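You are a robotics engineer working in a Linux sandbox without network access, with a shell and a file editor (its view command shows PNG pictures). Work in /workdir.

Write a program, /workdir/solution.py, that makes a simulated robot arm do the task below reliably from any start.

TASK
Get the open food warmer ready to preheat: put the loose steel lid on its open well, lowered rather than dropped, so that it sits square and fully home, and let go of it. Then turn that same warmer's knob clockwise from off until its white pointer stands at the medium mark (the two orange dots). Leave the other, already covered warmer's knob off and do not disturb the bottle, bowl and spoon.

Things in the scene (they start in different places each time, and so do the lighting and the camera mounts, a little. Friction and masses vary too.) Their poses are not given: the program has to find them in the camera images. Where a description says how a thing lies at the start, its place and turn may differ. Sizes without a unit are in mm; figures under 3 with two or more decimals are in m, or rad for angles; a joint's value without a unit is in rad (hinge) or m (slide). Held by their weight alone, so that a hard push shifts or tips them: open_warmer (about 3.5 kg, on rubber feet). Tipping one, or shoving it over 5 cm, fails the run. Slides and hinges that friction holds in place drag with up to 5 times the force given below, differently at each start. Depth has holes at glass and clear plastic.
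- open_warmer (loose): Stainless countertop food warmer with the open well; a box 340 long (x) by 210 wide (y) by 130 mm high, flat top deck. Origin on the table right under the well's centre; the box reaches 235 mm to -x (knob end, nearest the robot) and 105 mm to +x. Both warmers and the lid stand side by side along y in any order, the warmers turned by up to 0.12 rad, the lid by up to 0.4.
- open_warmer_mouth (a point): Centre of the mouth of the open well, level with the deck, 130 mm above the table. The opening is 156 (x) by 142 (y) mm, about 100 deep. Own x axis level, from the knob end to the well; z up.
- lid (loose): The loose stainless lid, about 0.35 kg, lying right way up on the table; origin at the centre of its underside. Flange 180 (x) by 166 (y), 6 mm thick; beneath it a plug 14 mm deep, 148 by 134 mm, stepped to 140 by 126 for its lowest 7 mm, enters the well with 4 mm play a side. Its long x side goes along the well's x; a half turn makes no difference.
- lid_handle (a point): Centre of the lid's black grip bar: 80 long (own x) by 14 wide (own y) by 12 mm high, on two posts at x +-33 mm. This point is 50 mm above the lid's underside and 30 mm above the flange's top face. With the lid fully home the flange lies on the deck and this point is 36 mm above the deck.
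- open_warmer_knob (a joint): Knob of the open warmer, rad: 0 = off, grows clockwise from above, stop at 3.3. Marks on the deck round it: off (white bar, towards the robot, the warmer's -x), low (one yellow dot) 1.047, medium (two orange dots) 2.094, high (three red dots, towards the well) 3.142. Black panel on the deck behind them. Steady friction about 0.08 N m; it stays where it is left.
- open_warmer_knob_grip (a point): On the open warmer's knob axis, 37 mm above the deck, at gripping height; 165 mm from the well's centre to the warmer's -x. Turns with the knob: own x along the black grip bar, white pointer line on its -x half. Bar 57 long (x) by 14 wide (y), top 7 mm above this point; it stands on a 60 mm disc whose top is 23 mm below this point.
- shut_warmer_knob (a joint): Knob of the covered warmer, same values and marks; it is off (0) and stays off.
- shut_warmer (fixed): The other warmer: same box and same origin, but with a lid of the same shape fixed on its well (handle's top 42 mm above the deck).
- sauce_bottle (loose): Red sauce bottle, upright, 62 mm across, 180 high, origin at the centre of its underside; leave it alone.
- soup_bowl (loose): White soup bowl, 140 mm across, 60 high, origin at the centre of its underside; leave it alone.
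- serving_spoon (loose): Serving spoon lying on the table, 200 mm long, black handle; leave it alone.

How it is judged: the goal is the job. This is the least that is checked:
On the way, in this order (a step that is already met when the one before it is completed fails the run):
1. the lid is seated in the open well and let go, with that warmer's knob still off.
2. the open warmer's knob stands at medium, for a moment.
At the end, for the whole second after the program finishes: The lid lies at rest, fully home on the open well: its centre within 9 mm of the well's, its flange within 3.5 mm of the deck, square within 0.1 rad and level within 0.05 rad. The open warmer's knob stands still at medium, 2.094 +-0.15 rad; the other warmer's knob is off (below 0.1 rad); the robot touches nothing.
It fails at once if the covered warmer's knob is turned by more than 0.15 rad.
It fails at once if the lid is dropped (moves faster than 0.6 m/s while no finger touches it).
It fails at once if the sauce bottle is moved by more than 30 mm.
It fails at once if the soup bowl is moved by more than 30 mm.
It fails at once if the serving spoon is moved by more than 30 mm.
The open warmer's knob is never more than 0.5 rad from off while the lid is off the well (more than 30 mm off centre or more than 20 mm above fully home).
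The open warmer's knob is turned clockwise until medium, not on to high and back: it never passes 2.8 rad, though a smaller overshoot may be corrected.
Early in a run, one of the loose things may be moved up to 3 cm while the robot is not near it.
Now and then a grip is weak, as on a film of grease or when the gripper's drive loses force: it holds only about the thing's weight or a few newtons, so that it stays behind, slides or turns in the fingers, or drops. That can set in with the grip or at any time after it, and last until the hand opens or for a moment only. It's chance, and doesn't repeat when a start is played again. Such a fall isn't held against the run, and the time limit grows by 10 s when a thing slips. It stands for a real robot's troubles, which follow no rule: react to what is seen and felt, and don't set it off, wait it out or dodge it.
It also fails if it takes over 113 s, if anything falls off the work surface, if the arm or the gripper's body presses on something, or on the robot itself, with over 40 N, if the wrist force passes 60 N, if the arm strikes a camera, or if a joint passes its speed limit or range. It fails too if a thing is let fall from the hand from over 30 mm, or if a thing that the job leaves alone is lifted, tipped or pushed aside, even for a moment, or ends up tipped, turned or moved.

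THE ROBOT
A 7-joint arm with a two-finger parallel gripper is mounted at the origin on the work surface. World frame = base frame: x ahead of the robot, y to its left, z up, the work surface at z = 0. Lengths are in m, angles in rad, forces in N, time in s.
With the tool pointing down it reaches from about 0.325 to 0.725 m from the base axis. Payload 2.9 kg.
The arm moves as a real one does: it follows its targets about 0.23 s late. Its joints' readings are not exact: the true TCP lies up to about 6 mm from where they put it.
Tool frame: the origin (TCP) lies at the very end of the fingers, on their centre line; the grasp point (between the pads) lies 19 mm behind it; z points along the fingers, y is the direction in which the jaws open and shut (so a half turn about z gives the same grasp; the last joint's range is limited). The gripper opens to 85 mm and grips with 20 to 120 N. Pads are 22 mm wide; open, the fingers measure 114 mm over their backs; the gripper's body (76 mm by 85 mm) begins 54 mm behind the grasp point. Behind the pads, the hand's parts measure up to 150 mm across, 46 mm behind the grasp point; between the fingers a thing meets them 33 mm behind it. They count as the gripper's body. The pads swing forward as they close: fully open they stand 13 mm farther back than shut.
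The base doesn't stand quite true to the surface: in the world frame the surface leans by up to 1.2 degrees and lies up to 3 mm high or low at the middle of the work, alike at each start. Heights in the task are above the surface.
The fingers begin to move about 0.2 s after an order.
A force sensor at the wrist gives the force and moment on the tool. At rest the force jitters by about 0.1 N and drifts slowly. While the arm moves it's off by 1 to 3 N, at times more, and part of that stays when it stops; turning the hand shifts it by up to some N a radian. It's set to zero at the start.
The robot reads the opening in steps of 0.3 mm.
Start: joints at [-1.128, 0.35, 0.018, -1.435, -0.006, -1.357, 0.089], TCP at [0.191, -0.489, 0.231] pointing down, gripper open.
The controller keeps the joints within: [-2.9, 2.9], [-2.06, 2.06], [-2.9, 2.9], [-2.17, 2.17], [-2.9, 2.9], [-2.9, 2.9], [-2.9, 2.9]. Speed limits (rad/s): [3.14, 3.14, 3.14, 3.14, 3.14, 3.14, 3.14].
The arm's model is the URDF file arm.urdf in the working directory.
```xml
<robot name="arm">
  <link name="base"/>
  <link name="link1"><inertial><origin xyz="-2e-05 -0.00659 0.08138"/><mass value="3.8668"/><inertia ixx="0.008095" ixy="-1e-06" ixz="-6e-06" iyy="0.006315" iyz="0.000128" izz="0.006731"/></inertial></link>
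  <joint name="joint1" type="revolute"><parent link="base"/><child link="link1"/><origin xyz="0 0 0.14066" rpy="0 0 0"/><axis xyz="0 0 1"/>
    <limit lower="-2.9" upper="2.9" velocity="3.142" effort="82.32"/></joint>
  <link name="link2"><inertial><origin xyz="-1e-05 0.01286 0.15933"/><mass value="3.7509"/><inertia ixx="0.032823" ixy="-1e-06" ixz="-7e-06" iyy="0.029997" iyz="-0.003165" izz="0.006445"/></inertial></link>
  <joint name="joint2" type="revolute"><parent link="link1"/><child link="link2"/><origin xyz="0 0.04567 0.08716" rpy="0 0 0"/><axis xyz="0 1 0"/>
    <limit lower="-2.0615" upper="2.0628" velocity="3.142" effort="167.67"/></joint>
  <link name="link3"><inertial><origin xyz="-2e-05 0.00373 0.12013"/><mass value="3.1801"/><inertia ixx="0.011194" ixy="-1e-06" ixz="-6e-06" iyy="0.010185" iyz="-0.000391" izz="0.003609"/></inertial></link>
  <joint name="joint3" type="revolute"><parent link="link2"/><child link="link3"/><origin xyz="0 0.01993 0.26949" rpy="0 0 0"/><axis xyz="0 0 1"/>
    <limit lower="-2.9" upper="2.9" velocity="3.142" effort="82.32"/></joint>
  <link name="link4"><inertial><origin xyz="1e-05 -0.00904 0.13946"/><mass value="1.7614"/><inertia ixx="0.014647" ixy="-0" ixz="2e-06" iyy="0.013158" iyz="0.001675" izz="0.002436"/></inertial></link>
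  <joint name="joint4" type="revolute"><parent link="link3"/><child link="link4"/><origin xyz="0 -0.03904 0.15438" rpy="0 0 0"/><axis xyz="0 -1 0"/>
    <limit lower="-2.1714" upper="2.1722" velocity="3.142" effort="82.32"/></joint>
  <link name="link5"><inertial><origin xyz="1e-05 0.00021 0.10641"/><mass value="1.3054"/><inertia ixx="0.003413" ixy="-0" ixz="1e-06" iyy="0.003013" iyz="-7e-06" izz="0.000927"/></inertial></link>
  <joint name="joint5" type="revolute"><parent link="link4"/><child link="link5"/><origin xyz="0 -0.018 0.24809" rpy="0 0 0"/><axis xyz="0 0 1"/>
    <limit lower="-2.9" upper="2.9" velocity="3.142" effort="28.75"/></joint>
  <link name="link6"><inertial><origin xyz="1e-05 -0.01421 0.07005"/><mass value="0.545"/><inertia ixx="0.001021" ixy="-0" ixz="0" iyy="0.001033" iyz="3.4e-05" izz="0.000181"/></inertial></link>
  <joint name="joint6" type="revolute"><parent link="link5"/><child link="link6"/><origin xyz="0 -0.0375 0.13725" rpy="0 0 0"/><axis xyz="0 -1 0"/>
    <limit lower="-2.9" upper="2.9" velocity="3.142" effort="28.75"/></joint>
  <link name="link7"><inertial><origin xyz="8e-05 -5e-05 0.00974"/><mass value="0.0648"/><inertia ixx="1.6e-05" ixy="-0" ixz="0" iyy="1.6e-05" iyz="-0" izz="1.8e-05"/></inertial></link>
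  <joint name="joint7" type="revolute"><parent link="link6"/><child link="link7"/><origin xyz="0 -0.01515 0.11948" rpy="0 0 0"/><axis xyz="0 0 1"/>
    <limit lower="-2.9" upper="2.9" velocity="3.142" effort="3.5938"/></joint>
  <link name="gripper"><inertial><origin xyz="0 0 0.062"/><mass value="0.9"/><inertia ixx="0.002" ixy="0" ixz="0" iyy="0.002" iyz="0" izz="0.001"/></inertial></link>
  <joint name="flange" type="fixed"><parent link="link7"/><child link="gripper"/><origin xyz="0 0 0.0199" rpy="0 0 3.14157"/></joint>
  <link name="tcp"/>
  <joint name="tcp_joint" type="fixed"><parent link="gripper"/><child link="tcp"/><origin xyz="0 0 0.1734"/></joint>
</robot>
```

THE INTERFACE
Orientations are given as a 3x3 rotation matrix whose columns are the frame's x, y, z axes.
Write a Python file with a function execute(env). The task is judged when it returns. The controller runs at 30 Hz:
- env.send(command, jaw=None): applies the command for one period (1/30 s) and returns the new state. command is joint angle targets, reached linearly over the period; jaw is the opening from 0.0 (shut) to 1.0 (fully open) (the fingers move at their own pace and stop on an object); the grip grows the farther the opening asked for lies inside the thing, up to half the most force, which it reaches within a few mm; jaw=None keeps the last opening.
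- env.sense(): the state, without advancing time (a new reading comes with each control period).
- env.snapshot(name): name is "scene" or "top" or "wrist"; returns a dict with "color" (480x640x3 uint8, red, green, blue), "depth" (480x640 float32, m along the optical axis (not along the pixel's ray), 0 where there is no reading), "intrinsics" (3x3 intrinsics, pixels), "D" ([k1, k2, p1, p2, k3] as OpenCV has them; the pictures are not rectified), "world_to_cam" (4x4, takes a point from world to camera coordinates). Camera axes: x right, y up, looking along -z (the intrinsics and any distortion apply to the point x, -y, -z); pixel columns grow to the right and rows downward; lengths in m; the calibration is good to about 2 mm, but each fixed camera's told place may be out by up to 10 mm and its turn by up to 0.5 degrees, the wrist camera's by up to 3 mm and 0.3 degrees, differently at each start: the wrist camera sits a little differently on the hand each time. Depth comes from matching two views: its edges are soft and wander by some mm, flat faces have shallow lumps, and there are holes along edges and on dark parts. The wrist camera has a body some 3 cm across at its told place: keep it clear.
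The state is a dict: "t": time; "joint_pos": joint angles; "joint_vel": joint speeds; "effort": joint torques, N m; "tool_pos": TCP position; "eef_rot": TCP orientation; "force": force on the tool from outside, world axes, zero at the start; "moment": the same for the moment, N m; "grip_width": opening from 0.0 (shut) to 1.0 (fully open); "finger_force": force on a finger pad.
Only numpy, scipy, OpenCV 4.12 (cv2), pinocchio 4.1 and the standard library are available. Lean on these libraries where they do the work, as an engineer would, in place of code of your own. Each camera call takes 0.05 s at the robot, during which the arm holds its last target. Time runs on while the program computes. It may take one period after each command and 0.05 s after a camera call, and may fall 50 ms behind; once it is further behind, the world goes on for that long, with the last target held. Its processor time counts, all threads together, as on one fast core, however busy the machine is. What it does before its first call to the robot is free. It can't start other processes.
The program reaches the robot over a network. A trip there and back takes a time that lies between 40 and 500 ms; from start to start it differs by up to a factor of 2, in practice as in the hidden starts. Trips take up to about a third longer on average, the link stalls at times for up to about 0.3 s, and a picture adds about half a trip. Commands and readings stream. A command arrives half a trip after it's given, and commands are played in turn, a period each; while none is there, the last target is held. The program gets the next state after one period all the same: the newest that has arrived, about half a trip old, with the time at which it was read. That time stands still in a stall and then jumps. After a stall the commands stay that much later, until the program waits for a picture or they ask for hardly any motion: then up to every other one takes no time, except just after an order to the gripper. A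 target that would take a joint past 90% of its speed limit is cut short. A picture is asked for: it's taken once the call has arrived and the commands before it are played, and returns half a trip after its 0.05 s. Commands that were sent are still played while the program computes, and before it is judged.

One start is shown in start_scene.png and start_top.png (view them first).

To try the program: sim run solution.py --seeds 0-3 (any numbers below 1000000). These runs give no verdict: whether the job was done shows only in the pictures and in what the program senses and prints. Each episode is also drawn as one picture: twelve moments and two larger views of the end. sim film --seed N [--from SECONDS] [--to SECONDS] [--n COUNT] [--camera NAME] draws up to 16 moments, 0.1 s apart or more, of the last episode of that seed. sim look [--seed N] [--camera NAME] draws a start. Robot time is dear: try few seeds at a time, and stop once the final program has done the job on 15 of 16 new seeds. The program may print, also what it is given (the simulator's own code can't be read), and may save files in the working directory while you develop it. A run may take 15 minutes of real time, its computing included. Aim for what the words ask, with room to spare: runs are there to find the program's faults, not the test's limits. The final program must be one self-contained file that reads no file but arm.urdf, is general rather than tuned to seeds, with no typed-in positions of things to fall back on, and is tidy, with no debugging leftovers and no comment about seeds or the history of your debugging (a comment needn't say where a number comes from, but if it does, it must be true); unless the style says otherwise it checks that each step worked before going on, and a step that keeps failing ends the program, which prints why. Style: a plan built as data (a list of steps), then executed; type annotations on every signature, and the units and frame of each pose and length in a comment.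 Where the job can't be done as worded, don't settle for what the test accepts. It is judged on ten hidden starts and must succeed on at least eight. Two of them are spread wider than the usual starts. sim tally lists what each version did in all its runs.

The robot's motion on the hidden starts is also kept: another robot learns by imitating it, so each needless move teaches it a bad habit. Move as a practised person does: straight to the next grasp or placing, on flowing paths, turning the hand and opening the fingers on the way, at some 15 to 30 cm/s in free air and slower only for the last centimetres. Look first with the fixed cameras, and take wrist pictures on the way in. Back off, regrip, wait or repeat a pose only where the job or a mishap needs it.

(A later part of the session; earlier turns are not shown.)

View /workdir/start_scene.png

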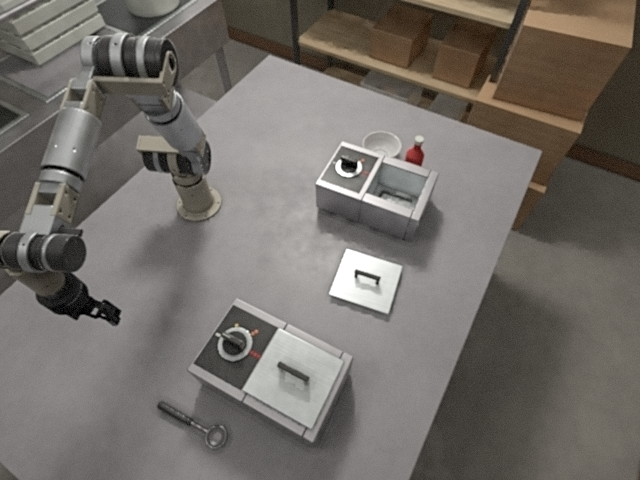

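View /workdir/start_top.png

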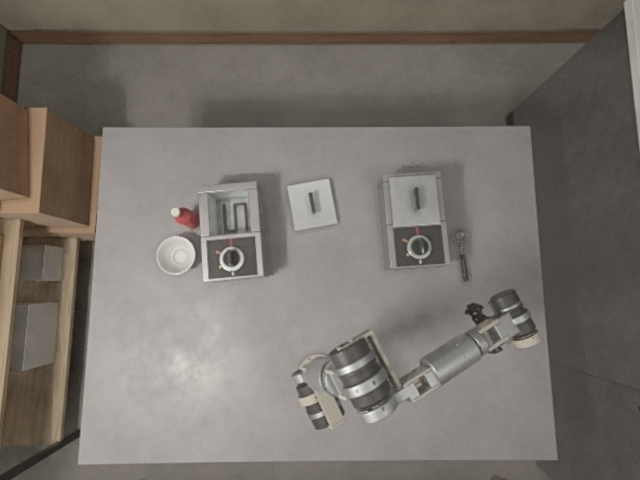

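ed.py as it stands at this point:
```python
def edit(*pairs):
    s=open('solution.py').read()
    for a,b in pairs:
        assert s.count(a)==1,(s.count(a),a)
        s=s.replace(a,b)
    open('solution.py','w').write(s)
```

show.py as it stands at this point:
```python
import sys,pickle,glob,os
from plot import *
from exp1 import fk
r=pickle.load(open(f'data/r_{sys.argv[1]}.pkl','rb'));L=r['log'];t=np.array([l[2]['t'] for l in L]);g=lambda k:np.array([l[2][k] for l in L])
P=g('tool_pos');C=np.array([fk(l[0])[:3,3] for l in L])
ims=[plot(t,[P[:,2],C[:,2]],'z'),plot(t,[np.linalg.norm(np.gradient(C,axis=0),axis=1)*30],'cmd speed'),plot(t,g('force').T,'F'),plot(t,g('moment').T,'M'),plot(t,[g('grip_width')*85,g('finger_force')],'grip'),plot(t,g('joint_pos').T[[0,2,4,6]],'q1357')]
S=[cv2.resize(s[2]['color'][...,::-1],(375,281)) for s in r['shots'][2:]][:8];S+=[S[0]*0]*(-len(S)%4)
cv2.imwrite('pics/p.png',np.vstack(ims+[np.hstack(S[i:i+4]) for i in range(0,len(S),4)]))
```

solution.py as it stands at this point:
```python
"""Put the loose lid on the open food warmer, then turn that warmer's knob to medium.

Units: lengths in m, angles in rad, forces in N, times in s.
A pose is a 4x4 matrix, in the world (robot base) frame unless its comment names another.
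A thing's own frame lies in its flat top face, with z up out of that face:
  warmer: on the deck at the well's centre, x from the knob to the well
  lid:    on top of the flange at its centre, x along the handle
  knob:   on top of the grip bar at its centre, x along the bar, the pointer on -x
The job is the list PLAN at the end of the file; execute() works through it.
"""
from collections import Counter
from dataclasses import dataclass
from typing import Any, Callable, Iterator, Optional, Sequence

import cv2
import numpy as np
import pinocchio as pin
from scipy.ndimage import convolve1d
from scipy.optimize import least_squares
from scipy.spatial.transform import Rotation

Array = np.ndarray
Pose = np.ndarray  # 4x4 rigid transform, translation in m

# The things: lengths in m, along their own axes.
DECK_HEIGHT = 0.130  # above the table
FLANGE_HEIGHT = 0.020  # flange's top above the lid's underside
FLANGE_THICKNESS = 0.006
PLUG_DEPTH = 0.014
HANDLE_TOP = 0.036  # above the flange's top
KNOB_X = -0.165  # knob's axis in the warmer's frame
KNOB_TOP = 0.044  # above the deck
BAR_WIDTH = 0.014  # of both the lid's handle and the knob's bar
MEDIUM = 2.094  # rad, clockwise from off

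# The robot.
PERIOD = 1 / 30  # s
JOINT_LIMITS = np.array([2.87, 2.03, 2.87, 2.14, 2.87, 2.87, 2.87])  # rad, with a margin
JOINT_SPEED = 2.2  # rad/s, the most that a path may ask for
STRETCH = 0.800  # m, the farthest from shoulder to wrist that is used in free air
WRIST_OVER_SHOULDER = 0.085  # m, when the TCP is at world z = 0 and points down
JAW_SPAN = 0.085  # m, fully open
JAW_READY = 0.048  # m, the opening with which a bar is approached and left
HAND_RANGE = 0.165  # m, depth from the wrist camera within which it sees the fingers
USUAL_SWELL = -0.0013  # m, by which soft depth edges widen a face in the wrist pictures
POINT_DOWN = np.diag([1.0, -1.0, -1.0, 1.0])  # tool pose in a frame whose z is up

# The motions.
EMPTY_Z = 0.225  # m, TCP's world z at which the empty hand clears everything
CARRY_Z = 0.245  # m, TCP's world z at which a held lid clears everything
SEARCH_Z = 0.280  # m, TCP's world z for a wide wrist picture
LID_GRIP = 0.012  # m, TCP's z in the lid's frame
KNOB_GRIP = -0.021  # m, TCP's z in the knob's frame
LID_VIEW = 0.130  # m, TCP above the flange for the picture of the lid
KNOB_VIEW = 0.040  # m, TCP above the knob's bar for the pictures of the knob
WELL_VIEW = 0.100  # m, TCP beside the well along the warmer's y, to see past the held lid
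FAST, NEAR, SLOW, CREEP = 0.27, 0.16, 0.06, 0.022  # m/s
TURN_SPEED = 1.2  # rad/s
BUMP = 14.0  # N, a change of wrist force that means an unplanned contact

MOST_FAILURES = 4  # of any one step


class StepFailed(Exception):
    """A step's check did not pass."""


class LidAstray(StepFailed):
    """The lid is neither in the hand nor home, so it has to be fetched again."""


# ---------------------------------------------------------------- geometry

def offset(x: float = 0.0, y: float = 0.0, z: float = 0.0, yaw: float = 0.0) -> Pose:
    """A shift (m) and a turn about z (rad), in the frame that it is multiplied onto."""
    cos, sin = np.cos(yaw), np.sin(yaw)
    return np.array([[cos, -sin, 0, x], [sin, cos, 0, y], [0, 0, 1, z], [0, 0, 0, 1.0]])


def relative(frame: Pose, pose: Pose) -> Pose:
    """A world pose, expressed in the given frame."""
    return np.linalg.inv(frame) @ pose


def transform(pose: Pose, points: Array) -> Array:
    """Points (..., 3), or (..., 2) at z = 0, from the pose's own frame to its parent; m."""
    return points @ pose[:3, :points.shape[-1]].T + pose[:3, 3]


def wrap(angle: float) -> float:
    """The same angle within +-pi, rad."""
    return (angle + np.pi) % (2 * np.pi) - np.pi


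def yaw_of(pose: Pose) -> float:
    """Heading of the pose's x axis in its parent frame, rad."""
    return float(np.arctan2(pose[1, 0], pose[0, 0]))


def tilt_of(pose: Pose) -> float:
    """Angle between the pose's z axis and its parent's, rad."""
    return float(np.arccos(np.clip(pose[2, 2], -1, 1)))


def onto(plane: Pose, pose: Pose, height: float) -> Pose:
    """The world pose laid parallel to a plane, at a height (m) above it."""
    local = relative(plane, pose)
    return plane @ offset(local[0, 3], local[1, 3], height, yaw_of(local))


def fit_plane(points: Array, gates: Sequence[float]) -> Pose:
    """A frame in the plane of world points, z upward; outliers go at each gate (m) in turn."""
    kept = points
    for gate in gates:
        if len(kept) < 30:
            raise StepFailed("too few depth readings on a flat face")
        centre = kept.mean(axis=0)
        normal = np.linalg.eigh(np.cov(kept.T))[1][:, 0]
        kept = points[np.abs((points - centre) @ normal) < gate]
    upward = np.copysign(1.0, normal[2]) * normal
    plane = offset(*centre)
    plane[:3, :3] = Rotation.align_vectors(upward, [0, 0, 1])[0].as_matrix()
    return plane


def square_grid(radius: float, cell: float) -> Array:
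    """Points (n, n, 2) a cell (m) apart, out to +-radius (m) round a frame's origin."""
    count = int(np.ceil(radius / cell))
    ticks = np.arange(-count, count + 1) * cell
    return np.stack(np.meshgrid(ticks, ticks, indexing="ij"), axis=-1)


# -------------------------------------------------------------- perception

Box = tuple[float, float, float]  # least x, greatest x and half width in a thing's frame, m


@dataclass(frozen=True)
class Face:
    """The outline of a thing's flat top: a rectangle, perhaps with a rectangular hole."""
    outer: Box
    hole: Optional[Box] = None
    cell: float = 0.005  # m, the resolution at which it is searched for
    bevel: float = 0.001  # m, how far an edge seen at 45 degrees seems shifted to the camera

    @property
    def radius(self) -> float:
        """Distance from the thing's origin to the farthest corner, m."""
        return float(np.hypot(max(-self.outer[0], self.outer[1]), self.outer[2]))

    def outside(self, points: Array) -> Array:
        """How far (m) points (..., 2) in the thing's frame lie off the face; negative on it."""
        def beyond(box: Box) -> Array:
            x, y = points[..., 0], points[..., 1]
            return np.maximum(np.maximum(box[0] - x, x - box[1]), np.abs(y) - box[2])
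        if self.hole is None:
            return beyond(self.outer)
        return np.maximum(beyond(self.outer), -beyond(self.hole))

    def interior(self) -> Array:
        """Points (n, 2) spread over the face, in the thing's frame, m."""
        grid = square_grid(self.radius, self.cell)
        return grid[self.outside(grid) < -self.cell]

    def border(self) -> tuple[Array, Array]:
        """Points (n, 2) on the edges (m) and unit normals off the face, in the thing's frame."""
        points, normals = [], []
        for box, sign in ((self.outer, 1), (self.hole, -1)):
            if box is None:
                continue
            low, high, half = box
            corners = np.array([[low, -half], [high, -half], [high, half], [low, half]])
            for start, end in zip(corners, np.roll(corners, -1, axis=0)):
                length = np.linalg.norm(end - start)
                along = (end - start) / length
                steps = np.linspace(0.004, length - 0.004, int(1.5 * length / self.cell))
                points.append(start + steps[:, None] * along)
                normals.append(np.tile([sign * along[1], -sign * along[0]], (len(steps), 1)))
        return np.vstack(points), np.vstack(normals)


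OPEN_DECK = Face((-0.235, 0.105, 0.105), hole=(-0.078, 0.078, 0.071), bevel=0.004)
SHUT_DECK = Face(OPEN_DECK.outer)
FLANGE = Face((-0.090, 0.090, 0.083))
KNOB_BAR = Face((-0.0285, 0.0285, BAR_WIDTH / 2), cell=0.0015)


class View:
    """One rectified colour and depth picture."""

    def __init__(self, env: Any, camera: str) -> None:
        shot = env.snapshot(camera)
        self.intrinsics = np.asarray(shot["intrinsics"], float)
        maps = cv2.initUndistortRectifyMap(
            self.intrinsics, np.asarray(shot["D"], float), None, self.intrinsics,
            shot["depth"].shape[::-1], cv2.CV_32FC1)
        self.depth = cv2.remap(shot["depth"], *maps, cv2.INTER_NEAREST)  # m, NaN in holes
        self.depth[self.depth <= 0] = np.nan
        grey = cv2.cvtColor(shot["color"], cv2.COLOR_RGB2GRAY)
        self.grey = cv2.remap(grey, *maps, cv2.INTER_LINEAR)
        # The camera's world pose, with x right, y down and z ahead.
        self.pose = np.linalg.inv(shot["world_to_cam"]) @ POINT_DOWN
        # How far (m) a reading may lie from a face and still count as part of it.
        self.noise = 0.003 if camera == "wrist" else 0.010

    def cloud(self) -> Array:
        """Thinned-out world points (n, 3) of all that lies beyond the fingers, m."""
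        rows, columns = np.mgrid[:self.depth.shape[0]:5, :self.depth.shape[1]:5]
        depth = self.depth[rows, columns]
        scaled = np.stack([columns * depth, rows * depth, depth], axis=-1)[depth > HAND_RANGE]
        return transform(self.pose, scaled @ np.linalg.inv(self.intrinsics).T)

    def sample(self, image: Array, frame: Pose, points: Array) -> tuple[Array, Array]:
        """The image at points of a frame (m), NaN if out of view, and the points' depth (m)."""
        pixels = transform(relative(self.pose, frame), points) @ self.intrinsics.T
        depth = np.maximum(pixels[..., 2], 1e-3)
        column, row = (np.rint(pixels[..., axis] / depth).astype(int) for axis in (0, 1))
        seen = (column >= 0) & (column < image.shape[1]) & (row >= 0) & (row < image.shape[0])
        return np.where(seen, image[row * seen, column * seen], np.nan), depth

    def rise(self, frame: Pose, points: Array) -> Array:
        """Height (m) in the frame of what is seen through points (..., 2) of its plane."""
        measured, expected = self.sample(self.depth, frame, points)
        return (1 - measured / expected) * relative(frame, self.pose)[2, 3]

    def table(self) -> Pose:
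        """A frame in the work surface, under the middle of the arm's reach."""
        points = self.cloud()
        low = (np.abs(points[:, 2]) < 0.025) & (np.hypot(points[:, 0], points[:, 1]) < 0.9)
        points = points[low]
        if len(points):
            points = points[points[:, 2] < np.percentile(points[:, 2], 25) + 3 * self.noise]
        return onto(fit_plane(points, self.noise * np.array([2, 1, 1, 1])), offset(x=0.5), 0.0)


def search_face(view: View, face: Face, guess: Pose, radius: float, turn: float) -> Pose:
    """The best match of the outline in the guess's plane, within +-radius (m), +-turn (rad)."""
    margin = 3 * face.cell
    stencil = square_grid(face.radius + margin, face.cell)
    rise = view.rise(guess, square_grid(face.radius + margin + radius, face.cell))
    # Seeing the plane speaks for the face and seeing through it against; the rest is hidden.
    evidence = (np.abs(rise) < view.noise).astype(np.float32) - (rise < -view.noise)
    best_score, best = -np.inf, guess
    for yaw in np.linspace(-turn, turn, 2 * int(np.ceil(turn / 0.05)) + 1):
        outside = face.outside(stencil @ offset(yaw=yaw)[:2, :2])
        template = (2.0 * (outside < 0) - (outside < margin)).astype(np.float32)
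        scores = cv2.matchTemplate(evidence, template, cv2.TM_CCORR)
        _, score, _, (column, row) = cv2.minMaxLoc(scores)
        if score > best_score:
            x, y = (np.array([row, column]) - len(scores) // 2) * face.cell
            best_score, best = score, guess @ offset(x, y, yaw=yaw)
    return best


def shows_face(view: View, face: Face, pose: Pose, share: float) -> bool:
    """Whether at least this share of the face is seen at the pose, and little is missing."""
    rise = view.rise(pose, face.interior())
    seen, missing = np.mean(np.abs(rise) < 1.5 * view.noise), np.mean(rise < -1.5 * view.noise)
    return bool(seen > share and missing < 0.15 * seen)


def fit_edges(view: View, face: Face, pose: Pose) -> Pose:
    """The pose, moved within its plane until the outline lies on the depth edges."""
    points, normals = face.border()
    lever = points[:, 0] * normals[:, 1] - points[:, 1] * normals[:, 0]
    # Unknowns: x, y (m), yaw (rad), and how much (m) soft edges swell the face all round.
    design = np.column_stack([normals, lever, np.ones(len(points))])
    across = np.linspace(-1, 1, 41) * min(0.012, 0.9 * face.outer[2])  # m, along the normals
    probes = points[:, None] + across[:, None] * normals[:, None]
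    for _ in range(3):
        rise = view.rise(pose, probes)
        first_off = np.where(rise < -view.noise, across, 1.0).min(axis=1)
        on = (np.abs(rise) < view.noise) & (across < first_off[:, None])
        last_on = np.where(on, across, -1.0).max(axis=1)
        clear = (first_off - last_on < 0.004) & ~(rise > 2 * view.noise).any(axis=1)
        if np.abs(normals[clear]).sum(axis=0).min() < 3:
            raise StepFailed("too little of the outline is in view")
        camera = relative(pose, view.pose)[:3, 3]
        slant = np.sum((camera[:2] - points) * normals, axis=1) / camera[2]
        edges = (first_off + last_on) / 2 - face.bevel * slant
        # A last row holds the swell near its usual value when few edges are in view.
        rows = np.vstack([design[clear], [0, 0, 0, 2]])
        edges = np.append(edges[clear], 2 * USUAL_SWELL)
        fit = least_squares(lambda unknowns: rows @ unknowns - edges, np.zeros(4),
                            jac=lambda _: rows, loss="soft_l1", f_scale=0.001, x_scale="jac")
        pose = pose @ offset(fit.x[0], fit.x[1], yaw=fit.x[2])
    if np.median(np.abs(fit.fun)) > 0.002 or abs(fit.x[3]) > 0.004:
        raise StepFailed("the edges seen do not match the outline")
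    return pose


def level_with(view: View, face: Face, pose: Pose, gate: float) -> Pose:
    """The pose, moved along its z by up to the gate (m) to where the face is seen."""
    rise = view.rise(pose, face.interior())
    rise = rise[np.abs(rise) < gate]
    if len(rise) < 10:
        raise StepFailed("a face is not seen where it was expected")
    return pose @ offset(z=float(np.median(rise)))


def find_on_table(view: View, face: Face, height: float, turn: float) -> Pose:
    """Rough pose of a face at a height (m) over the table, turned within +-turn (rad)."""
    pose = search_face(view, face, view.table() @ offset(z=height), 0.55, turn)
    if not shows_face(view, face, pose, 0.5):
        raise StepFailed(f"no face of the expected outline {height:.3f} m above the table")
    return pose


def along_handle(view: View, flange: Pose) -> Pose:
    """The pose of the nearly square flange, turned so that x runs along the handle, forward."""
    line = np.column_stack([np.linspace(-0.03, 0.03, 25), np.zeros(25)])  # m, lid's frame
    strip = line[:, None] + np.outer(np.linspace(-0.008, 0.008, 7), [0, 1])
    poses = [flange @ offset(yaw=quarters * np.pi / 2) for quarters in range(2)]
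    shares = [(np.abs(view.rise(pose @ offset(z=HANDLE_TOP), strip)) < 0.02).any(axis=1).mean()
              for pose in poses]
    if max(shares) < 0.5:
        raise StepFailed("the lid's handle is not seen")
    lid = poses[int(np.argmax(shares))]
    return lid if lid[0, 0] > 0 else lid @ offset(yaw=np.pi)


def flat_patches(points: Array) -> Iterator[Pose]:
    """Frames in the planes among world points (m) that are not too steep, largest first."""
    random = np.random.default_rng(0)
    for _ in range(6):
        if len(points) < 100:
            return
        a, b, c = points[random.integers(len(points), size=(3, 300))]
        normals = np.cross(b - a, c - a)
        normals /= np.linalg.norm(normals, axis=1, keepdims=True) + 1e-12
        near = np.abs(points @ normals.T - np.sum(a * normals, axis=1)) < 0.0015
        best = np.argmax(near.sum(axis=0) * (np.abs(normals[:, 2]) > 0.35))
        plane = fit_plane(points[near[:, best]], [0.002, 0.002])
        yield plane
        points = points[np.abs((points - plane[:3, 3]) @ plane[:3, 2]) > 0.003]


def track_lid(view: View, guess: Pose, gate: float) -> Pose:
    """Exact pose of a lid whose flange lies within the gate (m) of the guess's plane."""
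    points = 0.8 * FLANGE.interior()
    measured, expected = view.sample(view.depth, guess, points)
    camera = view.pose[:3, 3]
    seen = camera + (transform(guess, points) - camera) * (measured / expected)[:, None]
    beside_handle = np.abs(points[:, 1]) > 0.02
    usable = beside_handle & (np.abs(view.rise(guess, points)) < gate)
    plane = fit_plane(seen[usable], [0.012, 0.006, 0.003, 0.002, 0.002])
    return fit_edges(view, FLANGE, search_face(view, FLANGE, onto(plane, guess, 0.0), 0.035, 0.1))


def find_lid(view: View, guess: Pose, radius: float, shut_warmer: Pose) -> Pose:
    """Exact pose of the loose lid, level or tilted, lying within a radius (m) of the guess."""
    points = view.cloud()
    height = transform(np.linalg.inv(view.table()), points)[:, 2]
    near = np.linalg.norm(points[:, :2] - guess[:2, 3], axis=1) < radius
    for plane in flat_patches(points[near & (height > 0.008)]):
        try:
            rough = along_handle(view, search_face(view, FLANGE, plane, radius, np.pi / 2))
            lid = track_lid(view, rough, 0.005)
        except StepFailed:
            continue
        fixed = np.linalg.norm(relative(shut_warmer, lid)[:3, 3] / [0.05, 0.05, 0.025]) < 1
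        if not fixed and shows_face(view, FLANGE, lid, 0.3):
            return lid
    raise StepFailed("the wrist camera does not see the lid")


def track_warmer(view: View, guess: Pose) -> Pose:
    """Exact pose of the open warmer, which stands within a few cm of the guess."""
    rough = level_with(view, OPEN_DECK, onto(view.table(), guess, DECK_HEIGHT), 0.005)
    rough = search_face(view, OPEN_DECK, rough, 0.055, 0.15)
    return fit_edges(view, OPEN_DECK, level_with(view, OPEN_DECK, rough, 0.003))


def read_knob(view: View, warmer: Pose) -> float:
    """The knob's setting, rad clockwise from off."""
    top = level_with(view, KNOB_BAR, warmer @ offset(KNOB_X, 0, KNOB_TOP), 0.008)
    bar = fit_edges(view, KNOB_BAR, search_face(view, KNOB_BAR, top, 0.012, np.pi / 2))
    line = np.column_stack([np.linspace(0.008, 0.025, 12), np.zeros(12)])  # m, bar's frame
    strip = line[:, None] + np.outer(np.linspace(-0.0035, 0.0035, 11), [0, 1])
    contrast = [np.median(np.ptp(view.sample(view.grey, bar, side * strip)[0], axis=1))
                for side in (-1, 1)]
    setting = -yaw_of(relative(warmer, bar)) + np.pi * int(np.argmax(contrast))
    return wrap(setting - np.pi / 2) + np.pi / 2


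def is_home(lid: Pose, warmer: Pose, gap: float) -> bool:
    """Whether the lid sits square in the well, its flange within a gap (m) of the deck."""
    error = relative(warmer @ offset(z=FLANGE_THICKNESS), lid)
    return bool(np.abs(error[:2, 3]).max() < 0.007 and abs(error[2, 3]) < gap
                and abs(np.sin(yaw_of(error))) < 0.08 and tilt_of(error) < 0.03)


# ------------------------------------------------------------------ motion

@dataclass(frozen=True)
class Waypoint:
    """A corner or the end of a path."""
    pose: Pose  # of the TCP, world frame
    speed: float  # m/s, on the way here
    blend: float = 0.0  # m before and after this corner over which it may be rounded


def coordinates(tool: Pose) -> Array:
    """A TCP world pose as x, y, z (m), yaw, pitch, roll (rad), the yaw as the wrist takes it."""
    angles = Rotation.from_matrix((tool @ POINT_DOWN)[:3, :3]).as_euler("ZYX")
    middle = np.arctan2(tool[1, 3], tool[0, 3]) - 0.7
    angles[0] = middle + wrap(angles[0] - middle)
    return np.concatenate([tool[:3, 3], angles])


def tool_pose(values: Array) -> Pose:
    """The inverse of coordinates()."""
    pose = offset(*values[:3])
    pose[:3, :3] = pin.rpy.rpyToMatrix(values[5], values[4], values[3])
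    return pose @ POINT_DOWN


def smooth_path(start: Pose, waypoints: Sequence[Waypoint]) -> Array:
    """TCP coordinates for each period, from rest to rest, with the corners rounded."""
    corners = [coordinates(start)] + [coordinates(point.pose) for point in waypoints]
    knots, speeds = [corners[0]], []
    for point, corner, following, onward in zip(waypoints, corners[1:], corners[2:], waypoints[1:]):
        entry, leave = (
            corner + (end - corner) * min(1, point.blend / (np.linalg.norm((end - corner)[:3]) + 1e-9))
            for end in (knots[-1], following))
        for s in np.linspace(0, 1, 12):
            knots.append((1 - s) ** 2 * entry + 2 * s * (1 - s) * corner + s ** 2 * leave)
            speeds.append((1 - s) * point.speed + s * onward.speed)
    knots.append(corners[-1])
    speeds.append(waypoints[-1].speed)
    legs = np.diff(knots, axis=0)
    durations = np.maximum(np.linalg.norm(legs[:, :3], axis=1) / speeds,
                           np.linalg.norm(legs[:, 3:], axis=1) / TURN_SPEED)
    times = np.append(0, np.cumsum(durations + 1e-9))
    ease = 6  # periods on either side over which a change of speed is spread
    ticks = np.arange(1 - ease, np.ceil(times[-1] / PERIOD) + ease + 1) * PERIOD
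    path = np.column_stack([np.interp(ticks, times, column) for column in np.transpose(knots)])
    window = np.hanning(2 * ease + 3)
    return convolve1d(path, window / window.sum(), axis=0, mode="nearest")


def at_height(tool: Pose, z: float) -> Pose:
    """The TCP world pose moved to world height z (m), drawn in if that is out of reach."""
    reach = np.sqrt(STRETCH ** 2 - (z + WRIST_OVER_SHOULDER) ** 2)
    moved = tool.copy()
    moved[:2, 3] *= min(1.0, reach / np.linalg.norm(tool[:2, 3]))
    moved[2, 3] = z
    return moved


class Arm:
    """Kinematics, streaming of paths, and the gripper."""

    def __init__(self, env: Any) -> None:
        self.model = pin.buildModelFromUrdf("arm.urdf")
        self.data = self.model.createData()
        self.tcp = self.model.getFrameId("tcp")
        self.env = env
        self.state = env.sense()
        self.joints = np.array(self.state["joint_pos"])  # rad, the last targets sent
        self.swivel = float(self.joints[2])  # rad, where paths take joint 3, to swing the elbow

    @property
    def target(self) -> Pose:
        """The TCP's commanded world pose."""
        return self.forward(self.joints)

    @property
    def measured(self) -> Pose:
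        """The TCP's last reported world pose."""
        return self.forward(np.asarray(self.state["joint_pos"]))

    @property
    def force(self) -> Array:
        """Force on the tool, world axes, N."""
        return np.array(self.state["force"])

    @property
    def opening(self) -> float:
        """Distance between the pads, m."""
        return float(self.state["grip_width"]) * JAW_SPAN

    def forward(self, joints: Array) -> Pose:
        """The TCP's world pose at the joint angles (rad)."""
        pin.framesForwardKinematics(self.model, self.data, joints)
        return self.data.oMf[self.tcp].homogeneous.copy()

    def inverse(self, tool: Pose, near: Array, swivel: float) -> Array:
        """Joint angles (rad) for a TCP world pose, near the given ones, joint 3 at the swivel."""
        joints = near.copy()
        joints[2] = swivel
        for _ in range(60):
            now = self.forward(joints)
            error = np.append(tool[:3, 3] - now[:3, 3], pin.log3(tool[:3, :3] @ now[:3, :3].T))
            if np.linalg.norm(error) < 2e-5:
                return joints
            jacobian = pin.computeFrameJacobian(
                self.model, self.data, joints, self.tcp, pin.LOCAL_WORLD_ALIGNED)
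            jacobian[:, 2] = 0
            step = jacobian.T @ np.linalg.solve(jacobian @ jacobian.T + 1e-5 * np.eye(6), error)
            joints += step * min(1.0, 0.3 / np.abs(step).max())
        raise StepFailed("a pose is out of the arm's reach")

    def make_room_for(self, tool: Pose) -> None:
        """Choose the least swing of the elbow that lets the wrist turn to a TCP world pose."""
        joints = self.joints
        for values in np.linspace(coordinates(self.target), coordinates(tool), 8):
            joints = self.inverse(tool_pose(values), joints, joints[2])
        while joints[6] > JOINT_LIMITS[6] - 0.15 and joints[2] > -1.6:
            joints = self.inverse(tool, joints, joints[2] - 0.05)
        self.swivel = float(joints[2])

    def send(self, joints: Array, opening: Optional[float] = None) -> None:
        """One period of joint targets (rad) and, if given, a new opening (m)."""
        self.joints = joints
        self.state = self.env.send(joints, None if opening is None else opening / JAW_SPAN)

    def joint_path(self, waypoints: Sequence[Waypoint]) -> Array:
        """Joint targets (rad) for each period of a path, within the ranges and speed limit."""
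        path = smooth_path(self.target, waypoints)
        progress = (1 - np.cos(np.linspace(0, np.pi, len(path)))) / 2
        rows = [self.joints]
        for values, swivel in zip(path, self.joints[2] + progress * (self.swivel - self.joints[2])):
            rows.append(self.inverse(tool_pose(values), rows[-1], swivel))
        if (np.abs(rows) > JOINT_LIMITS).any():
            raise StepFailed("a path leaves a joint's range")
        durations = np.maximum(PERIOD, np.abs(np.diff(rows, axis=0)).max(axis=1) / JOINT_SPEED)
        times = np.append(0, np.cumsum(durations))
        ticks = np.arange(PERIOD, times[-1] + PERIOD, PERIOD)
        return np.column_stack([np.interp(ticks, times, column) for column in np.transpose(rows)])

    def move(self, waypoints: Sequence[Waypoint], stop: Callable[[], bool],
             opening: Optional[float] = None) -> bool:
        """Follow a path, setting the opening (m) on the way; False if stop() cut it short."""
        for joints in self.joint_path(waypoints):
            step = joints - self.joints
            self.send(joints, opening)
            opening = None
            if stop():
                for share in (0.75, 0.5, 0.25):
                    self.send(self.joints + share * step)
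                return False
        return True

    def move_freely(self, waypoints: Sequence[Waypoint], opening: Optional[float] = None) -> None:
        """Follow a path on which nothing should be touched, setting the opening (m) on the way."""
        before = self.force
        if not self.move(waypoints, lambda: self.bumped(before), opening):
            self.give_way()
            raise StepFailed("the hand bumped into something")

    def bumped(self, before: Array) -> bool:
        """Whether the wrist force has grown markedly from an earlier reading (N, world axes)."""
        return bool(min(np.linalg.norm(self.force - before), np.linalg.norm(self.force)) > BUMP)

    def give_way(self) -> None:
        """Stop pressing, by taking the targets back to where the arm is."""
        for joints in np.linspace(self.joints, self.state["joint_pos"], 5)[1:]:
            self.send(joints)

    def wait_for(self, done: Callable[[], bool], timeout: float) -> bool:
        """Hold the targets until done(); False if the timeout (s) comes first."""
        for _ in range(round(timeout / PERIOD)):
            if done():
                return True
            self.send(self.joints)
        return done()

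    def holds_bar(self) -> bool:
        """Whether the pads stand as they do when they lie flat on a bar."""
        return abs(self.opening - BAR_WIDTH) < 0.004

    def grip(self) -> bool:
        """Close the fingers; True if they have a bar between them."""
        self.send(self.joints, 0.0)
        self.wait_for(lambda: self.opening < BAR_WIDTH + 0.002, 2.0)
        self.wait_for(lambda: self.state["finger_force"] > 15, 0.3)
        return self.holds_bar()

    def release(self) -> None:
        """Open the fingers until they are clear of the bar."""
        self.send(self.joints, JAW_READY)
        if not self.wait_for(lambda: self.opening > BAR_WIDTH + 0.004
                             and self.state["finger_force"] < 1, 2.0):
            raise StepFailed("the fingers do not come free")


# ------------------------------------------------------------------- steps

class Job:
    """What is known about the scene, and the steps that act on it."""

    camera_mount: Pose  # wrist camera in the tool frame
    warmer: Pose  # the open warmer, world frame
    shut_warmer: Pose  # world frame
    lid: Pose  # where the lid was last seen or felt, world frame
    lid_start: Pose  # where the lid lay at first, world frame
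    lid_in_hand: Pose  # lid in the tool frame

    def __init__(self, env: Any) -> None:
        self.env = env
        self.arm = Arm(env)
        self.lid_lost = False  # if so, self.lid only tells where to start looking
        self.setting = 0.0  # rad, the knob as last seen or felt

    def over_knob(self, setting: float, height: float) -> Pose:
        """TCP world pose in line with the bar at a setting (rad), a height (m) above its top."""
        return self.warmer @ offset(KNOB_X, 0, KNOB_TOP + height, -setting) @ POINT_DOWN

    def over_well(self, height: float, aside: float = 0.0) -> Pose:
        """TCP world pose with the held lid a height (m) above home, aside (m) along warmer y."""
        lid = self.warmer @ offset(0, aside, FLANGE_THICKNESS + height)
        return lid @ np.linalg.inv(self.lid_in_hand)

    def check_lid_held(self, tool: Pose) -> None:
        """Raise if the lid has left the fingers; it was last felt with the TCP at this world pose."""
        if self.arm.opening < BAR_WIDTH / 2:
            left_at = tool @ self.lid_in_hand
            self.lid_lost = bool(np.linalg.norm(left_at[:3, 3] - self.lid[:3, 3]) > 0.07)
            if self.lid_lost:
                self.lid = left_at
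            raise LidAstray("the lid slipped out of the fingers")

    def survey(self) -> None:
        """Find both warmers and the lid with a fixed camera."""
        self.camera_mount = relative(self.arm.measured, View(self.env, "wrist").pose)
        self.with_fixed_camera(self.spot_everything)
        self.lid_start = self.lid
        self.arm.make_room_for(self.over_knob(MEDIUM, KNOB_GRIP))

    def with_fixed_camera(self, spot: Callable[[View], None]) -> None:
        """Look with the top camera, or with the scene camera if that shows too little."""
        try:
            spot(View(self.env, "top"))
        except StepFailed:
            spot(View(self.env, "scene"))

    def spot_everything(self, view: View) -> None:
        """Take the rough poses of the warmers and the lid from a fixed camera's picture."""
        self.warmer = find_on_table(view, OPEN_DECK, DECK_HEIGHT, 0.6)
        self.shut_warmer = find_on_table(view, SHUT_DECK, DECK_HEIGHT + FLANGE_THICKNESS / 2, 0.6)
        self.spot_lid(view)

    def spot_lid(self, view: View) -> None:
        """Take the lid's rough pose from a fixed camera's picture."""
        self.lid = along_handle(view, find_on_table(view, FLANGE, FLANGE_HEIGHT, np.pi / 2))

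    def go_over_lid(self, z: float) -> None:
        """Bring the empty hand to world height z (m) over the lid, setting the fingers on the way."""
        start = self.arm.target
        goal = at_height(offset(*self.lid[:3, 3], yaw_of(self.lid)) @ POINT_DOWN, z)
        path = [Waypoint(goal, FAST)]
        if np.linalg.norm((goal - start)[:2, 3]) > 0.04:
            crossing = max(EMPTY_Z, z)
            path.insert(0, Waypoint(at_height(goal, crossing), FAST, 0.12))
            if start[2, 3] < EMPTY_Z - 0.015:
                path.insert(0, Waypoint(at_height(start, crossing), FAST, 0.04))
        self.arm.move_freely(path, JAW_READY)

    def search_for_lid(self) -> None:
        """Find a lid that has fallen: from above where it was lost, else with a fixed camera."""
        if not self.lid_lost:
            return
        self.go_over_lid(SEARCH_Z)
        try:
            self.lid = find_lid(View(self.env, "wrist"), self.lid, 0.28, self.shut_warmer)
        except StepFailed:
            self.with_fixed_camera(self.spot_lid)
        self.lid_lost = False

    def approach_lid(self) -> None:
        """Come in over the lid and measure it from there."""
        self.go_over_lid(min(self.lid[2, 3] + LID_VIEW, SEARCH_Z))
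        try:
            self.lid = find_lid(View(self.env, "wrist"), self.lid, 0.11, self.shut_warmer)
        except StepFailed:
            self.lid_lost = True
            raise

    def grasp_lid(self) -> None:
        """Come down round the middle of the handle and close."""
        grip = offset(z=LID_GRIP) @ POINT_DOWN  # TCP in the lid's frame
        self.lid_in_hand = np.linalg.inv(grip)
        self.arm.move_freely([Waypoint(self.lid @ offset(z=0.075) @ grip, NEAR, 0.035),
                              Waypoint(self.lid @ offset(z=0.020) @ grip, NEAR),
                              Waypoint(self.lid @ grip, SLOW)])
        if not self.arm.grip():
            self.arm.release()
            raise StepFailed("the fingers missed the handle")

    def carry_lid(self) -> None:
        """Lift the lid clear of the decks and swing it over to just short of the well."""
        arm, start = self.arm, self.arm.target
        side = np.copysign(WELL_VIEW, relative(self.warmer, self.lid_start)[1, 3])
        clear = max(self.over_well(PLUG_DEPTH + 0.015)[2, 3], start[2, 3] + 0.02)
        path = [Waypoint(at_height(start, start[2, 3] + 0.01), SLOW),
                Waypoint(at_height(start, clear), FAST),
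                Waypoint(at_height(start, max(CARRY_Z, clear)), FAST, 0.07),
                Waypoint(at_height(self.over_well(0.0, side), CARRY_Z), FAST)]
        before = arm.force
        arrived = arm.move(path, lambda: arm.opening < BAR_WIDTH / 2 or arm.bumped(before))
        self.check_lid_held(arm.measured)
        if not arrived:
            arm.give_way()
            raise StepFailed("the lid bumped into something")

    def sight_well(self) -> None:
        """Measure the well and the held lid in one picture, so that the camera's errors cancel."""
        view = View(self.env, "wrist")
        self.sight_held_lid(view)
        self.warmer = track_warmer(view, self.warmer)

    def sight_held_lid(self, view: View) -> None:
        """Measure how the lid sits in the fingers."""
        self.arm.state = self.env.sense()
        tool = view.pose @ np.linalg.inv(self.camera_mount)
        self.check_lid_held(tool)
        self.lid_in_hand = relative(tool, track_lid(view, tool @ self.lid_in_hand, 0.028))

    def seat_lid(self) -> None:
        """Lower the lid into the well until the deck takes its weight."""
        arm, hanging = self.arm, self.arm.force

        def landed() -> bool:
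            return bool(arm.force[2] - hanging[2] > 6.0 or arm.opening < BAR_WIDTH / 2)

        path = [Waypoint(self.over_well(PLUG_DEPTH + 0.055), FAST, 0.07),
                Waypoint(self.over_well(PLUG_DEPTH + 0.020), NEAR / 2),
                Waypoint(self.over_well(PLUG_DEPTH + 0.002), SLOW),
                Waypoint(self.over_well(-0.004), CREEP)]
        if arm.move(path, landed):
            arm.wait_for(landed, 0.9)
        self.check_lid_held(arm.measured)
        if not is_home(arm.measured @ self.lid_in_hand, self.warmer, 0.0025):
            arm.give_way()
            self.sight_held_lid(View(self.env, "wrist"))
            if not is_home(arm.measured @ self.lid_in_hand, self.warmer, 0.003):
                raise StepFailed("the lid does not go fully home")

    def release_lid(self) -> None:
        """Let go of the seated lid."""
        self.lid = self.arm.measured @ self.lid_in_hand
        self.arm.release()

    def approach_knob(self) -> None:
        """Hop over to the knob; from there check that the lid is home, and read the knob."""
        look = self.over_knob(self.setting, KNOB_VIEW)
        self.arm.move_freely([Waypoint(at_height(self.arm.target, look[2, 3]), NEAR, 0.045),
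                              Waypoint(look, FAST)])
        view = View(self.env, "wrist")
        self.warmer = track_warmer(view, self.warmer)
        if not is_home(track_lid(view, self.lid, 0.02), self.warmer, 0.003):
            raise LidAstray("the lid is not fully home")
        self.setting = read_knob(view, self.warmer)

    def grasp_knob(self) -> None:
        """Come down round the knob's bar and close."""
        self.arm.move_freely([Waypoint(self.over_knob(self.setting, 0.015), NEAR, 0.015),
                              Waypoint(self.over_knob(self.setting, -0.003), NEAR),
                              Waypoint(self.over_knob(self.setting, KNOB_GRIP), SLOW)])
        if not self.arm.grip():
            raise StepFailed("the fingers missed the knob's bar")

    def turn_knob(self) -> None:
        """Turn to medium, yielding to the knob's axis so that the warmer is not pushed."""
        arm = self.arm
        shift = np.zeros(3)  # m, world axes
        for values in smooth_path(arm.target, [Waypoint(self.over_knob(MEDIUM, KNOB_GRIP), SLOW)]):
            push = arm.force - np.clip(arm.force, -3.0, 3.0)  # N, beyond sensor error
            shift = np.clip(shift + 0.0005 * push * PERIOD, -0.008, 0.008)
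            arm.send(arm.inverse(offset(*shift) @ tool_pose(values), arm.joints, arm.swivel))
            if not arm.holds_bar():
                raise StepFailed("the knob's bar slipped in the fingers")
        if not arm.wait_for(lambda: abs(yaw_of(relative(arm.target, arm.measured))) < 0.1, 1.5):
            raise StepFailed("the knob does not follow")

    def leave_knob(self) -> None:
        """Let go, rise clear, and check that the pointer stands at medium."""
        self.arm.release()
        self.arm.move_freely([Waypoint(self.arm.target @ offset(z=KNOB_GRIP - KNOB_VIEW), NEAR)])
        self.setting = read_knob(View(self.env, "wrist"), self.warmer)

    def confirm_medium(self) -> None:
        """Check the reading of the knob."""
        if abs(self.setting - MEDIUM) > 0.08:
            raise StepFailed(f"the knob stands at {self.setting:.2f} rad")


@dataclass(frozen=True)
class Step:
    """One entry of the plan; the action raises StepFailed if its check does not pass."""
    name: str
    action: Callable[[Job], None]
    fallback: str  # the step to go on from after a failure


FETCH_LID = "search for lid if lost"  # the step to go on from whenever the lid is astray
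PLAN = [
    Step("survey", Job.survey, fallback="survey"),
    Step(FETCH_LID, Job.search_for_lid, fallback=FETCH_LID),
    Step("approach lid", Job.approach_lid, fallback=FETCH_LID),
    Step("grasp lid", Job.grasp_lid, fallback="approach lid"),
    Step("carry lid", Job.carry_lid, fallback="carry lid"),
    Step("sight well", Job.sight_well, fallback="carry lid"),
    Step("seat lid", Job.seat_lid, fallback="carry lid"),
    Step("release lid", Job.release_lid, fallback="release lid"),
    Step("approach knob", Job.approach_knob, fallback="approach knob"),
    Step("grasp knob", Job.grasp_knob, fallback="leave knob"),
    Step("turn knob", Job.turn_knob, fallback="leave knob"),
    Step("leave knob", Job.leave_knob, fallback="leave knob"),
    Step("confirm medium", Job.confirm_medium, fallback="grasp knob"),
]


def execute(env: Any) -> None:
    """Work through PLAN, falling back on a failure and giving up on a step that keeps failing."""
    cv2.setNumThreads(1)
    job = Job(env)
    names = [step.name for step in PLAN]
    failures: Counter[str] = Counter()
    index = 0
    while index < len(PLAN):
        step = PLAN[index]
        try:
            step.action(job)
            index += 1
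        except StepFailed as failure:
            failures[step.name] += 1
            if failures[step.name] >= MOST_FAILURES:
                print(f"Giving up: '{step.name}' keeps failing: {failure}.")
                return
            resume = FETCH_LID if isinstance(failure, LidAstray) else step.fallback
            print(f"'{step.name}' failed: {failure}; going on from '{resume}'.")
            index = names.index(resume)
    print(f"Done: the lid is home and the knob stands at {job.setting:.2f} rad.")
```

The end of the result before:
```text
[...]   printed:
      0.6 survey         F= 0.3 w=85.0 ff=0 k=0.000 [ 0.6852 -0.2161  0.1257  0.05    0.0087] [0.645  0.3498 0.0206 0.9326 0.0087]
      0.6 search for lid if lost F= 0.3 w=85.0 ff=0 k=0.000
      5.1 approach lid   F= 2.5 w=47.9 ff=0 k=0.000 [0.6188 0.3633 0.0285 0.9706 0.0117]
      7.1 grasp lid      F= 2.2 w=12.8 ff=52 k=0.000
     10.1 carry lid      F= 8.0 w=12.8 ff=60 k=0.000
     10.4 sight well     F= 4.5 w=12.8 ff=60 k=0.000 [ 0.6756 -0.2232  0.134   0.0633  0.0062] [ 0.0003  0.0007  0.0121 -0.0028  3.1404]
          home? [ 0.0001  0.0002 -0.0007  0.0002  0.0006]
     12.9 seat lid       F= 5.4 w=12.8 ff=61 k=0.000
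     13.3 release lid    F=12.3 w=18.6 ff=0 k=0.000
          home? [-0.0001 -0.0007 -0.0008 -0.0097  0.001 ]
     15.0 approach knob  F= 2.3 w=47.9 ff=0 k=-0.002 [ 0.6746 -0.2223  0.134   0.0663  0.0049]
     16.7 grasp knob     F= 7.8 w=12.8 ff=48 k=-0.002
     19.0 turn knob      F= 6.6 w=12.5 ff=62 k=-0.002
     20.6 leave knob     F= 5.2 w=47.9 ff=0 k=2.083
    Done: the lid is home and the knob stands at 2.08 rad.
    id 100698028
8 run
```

```bash
cd /workdir; python3 - <<'E'
from ed import edit
edit(
('''def along_handle(view: View, flange: Pose) -> Pose:
    """The pose of the nearly square flange, turned so that x runs along the handle, forward."""''','''def along_handle(view: View, flange: Pose, heading: float) -> Pose:
    """The nearly square flange's pose with x along the handle, nearest a world heading (rad)."""'''),
('lid if lid[0, 0] > 0 else','lid if np.cos(yaw_of(lid) - heading) > 0 else'),
('''            rough = along_handle(view, search_face(view, FLANGE, plane, radius, np.pi / 2))
            lid = track_lid(view, rough, 0.005)
''','''            rough = search_face(view, FLANGE, plane, radius, np.pi / 2)
            lid = track_lid(view, along_handle(view, rough, yaw_of(guess)), 0.005)
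'''),
('''        self.lid = along_handle(view, find_on_table(view, FLANGE, FLANGE_HEIGHT, np.pi / 2))
''','''        flange = find_on_table(view, FLANGE, FLANGE_HEIGHT, np.pi / 2)
        # Of the two ways to hold the handle, take the one that spares the wrist the most turning.
        heading = 0.25 * yaw_of(self.arm.target) + 0.75 * yaw_of(self.warmer)
        self.lid = along_handle(view, flange, heading)
'''))
E
python3 show.py 98353398
cat > t4.py <<'E'
from solution import *
import solution as S, collections
rng=np.random.default_rng(1)
class Env:
    def __init__(s):s.q=np.array([-1.1295,.3547,.0223,-1.4348,-.0062,-1.3564,.0905]);s.j=1;s.Q=[s.q]
    def sense(s):return dict(joint_pos=s.q,force=np.zeros(3),grip_width=max(s.j,.15),finger_force=60*(s.j==0))
    def send(s,q,j=None):
        s.q=q;s.Q.append(q)
        if j is not None:s.j=j
        return s.sense()
bad=0;mx=np.zeros(7);vm=np.zeros(7);N=0
while N<400:
    w=offset(rng.uniform(.49,.70),rng.uniform(-.44,.44),.134,rng.uniform(-.36,.36));l=offset(rng.uniform(.45,.70),rng.uniform(-.42,.42),.024,rng.uniform(-1.57,1.57)-.3+.75*yaw_of(w))
    if abs(w[1,3]-l[1,3])<.22 or max(np.hypot(*w[:2,3]),np.hypot(*l[:2,3]))>.755:continue
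    N+=1;e=Env();j=Job(e);j.warmer=w;j.lid=j.lid_start=l;st='room'
    try:
        j.arm.make_room_for(j.over_knob(MEDIUM,KNOB_GRIP));st='over';j.go_over_lid(.154)
        for st in ('grasp_lid','carry_lid','seat_lid','release_lid'):getattr(j,st)()
        st='k';j.arm.move_freely([Waypoint(j.over_knob(0,KNOB_VIEW),FAST)]);j.grasp_knob();j.turn_knob();st='up'
        j.arm.move_freely([Waypoint(j.arm.target@offset(z=-.061),NEAR)])
        mx=np.maximum(mx,np.abs(e.Q).max(0));vm=np.maximum(vm,np.abs(np.diff(e.Q,axis=0)).max(0)*30)
    except StepFailed as x:bad+=1;print(st,x,w[:2,3].round(2),round(yaw_of(w),2),l[:2,3].round(2),round(yaw_of(l),2),round(j.arm.swivel,2),e.q.round(2))
print(bad,mx.round(2),vm.round(2))
E
python3 t4.py
```

View /workdir/pics/p.png

```text
Traceback (most recent call last):
  File "/workdir/t4.py", line 18, in <module>
    for st in ('grasp_lid','carry_lid','seat_lid','release_lid'):getattr(j,st)()
                                                                 ~~~~~~~~~~~~~^^
  File "/workdir/solution.py", line 739, in seat_lid
    self.sight_held_lid(View(self.env, "wrist"))
                        ~~~~^^^^^^^^^^^^^^^^^^^
  File "/workdir/solution.py", line 192, in __init__
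    shot = env.snapshot(camera)
           ^^^^^^^^^^^^
AttributeError: 'Env' object has no attribute 'snapshot'
```

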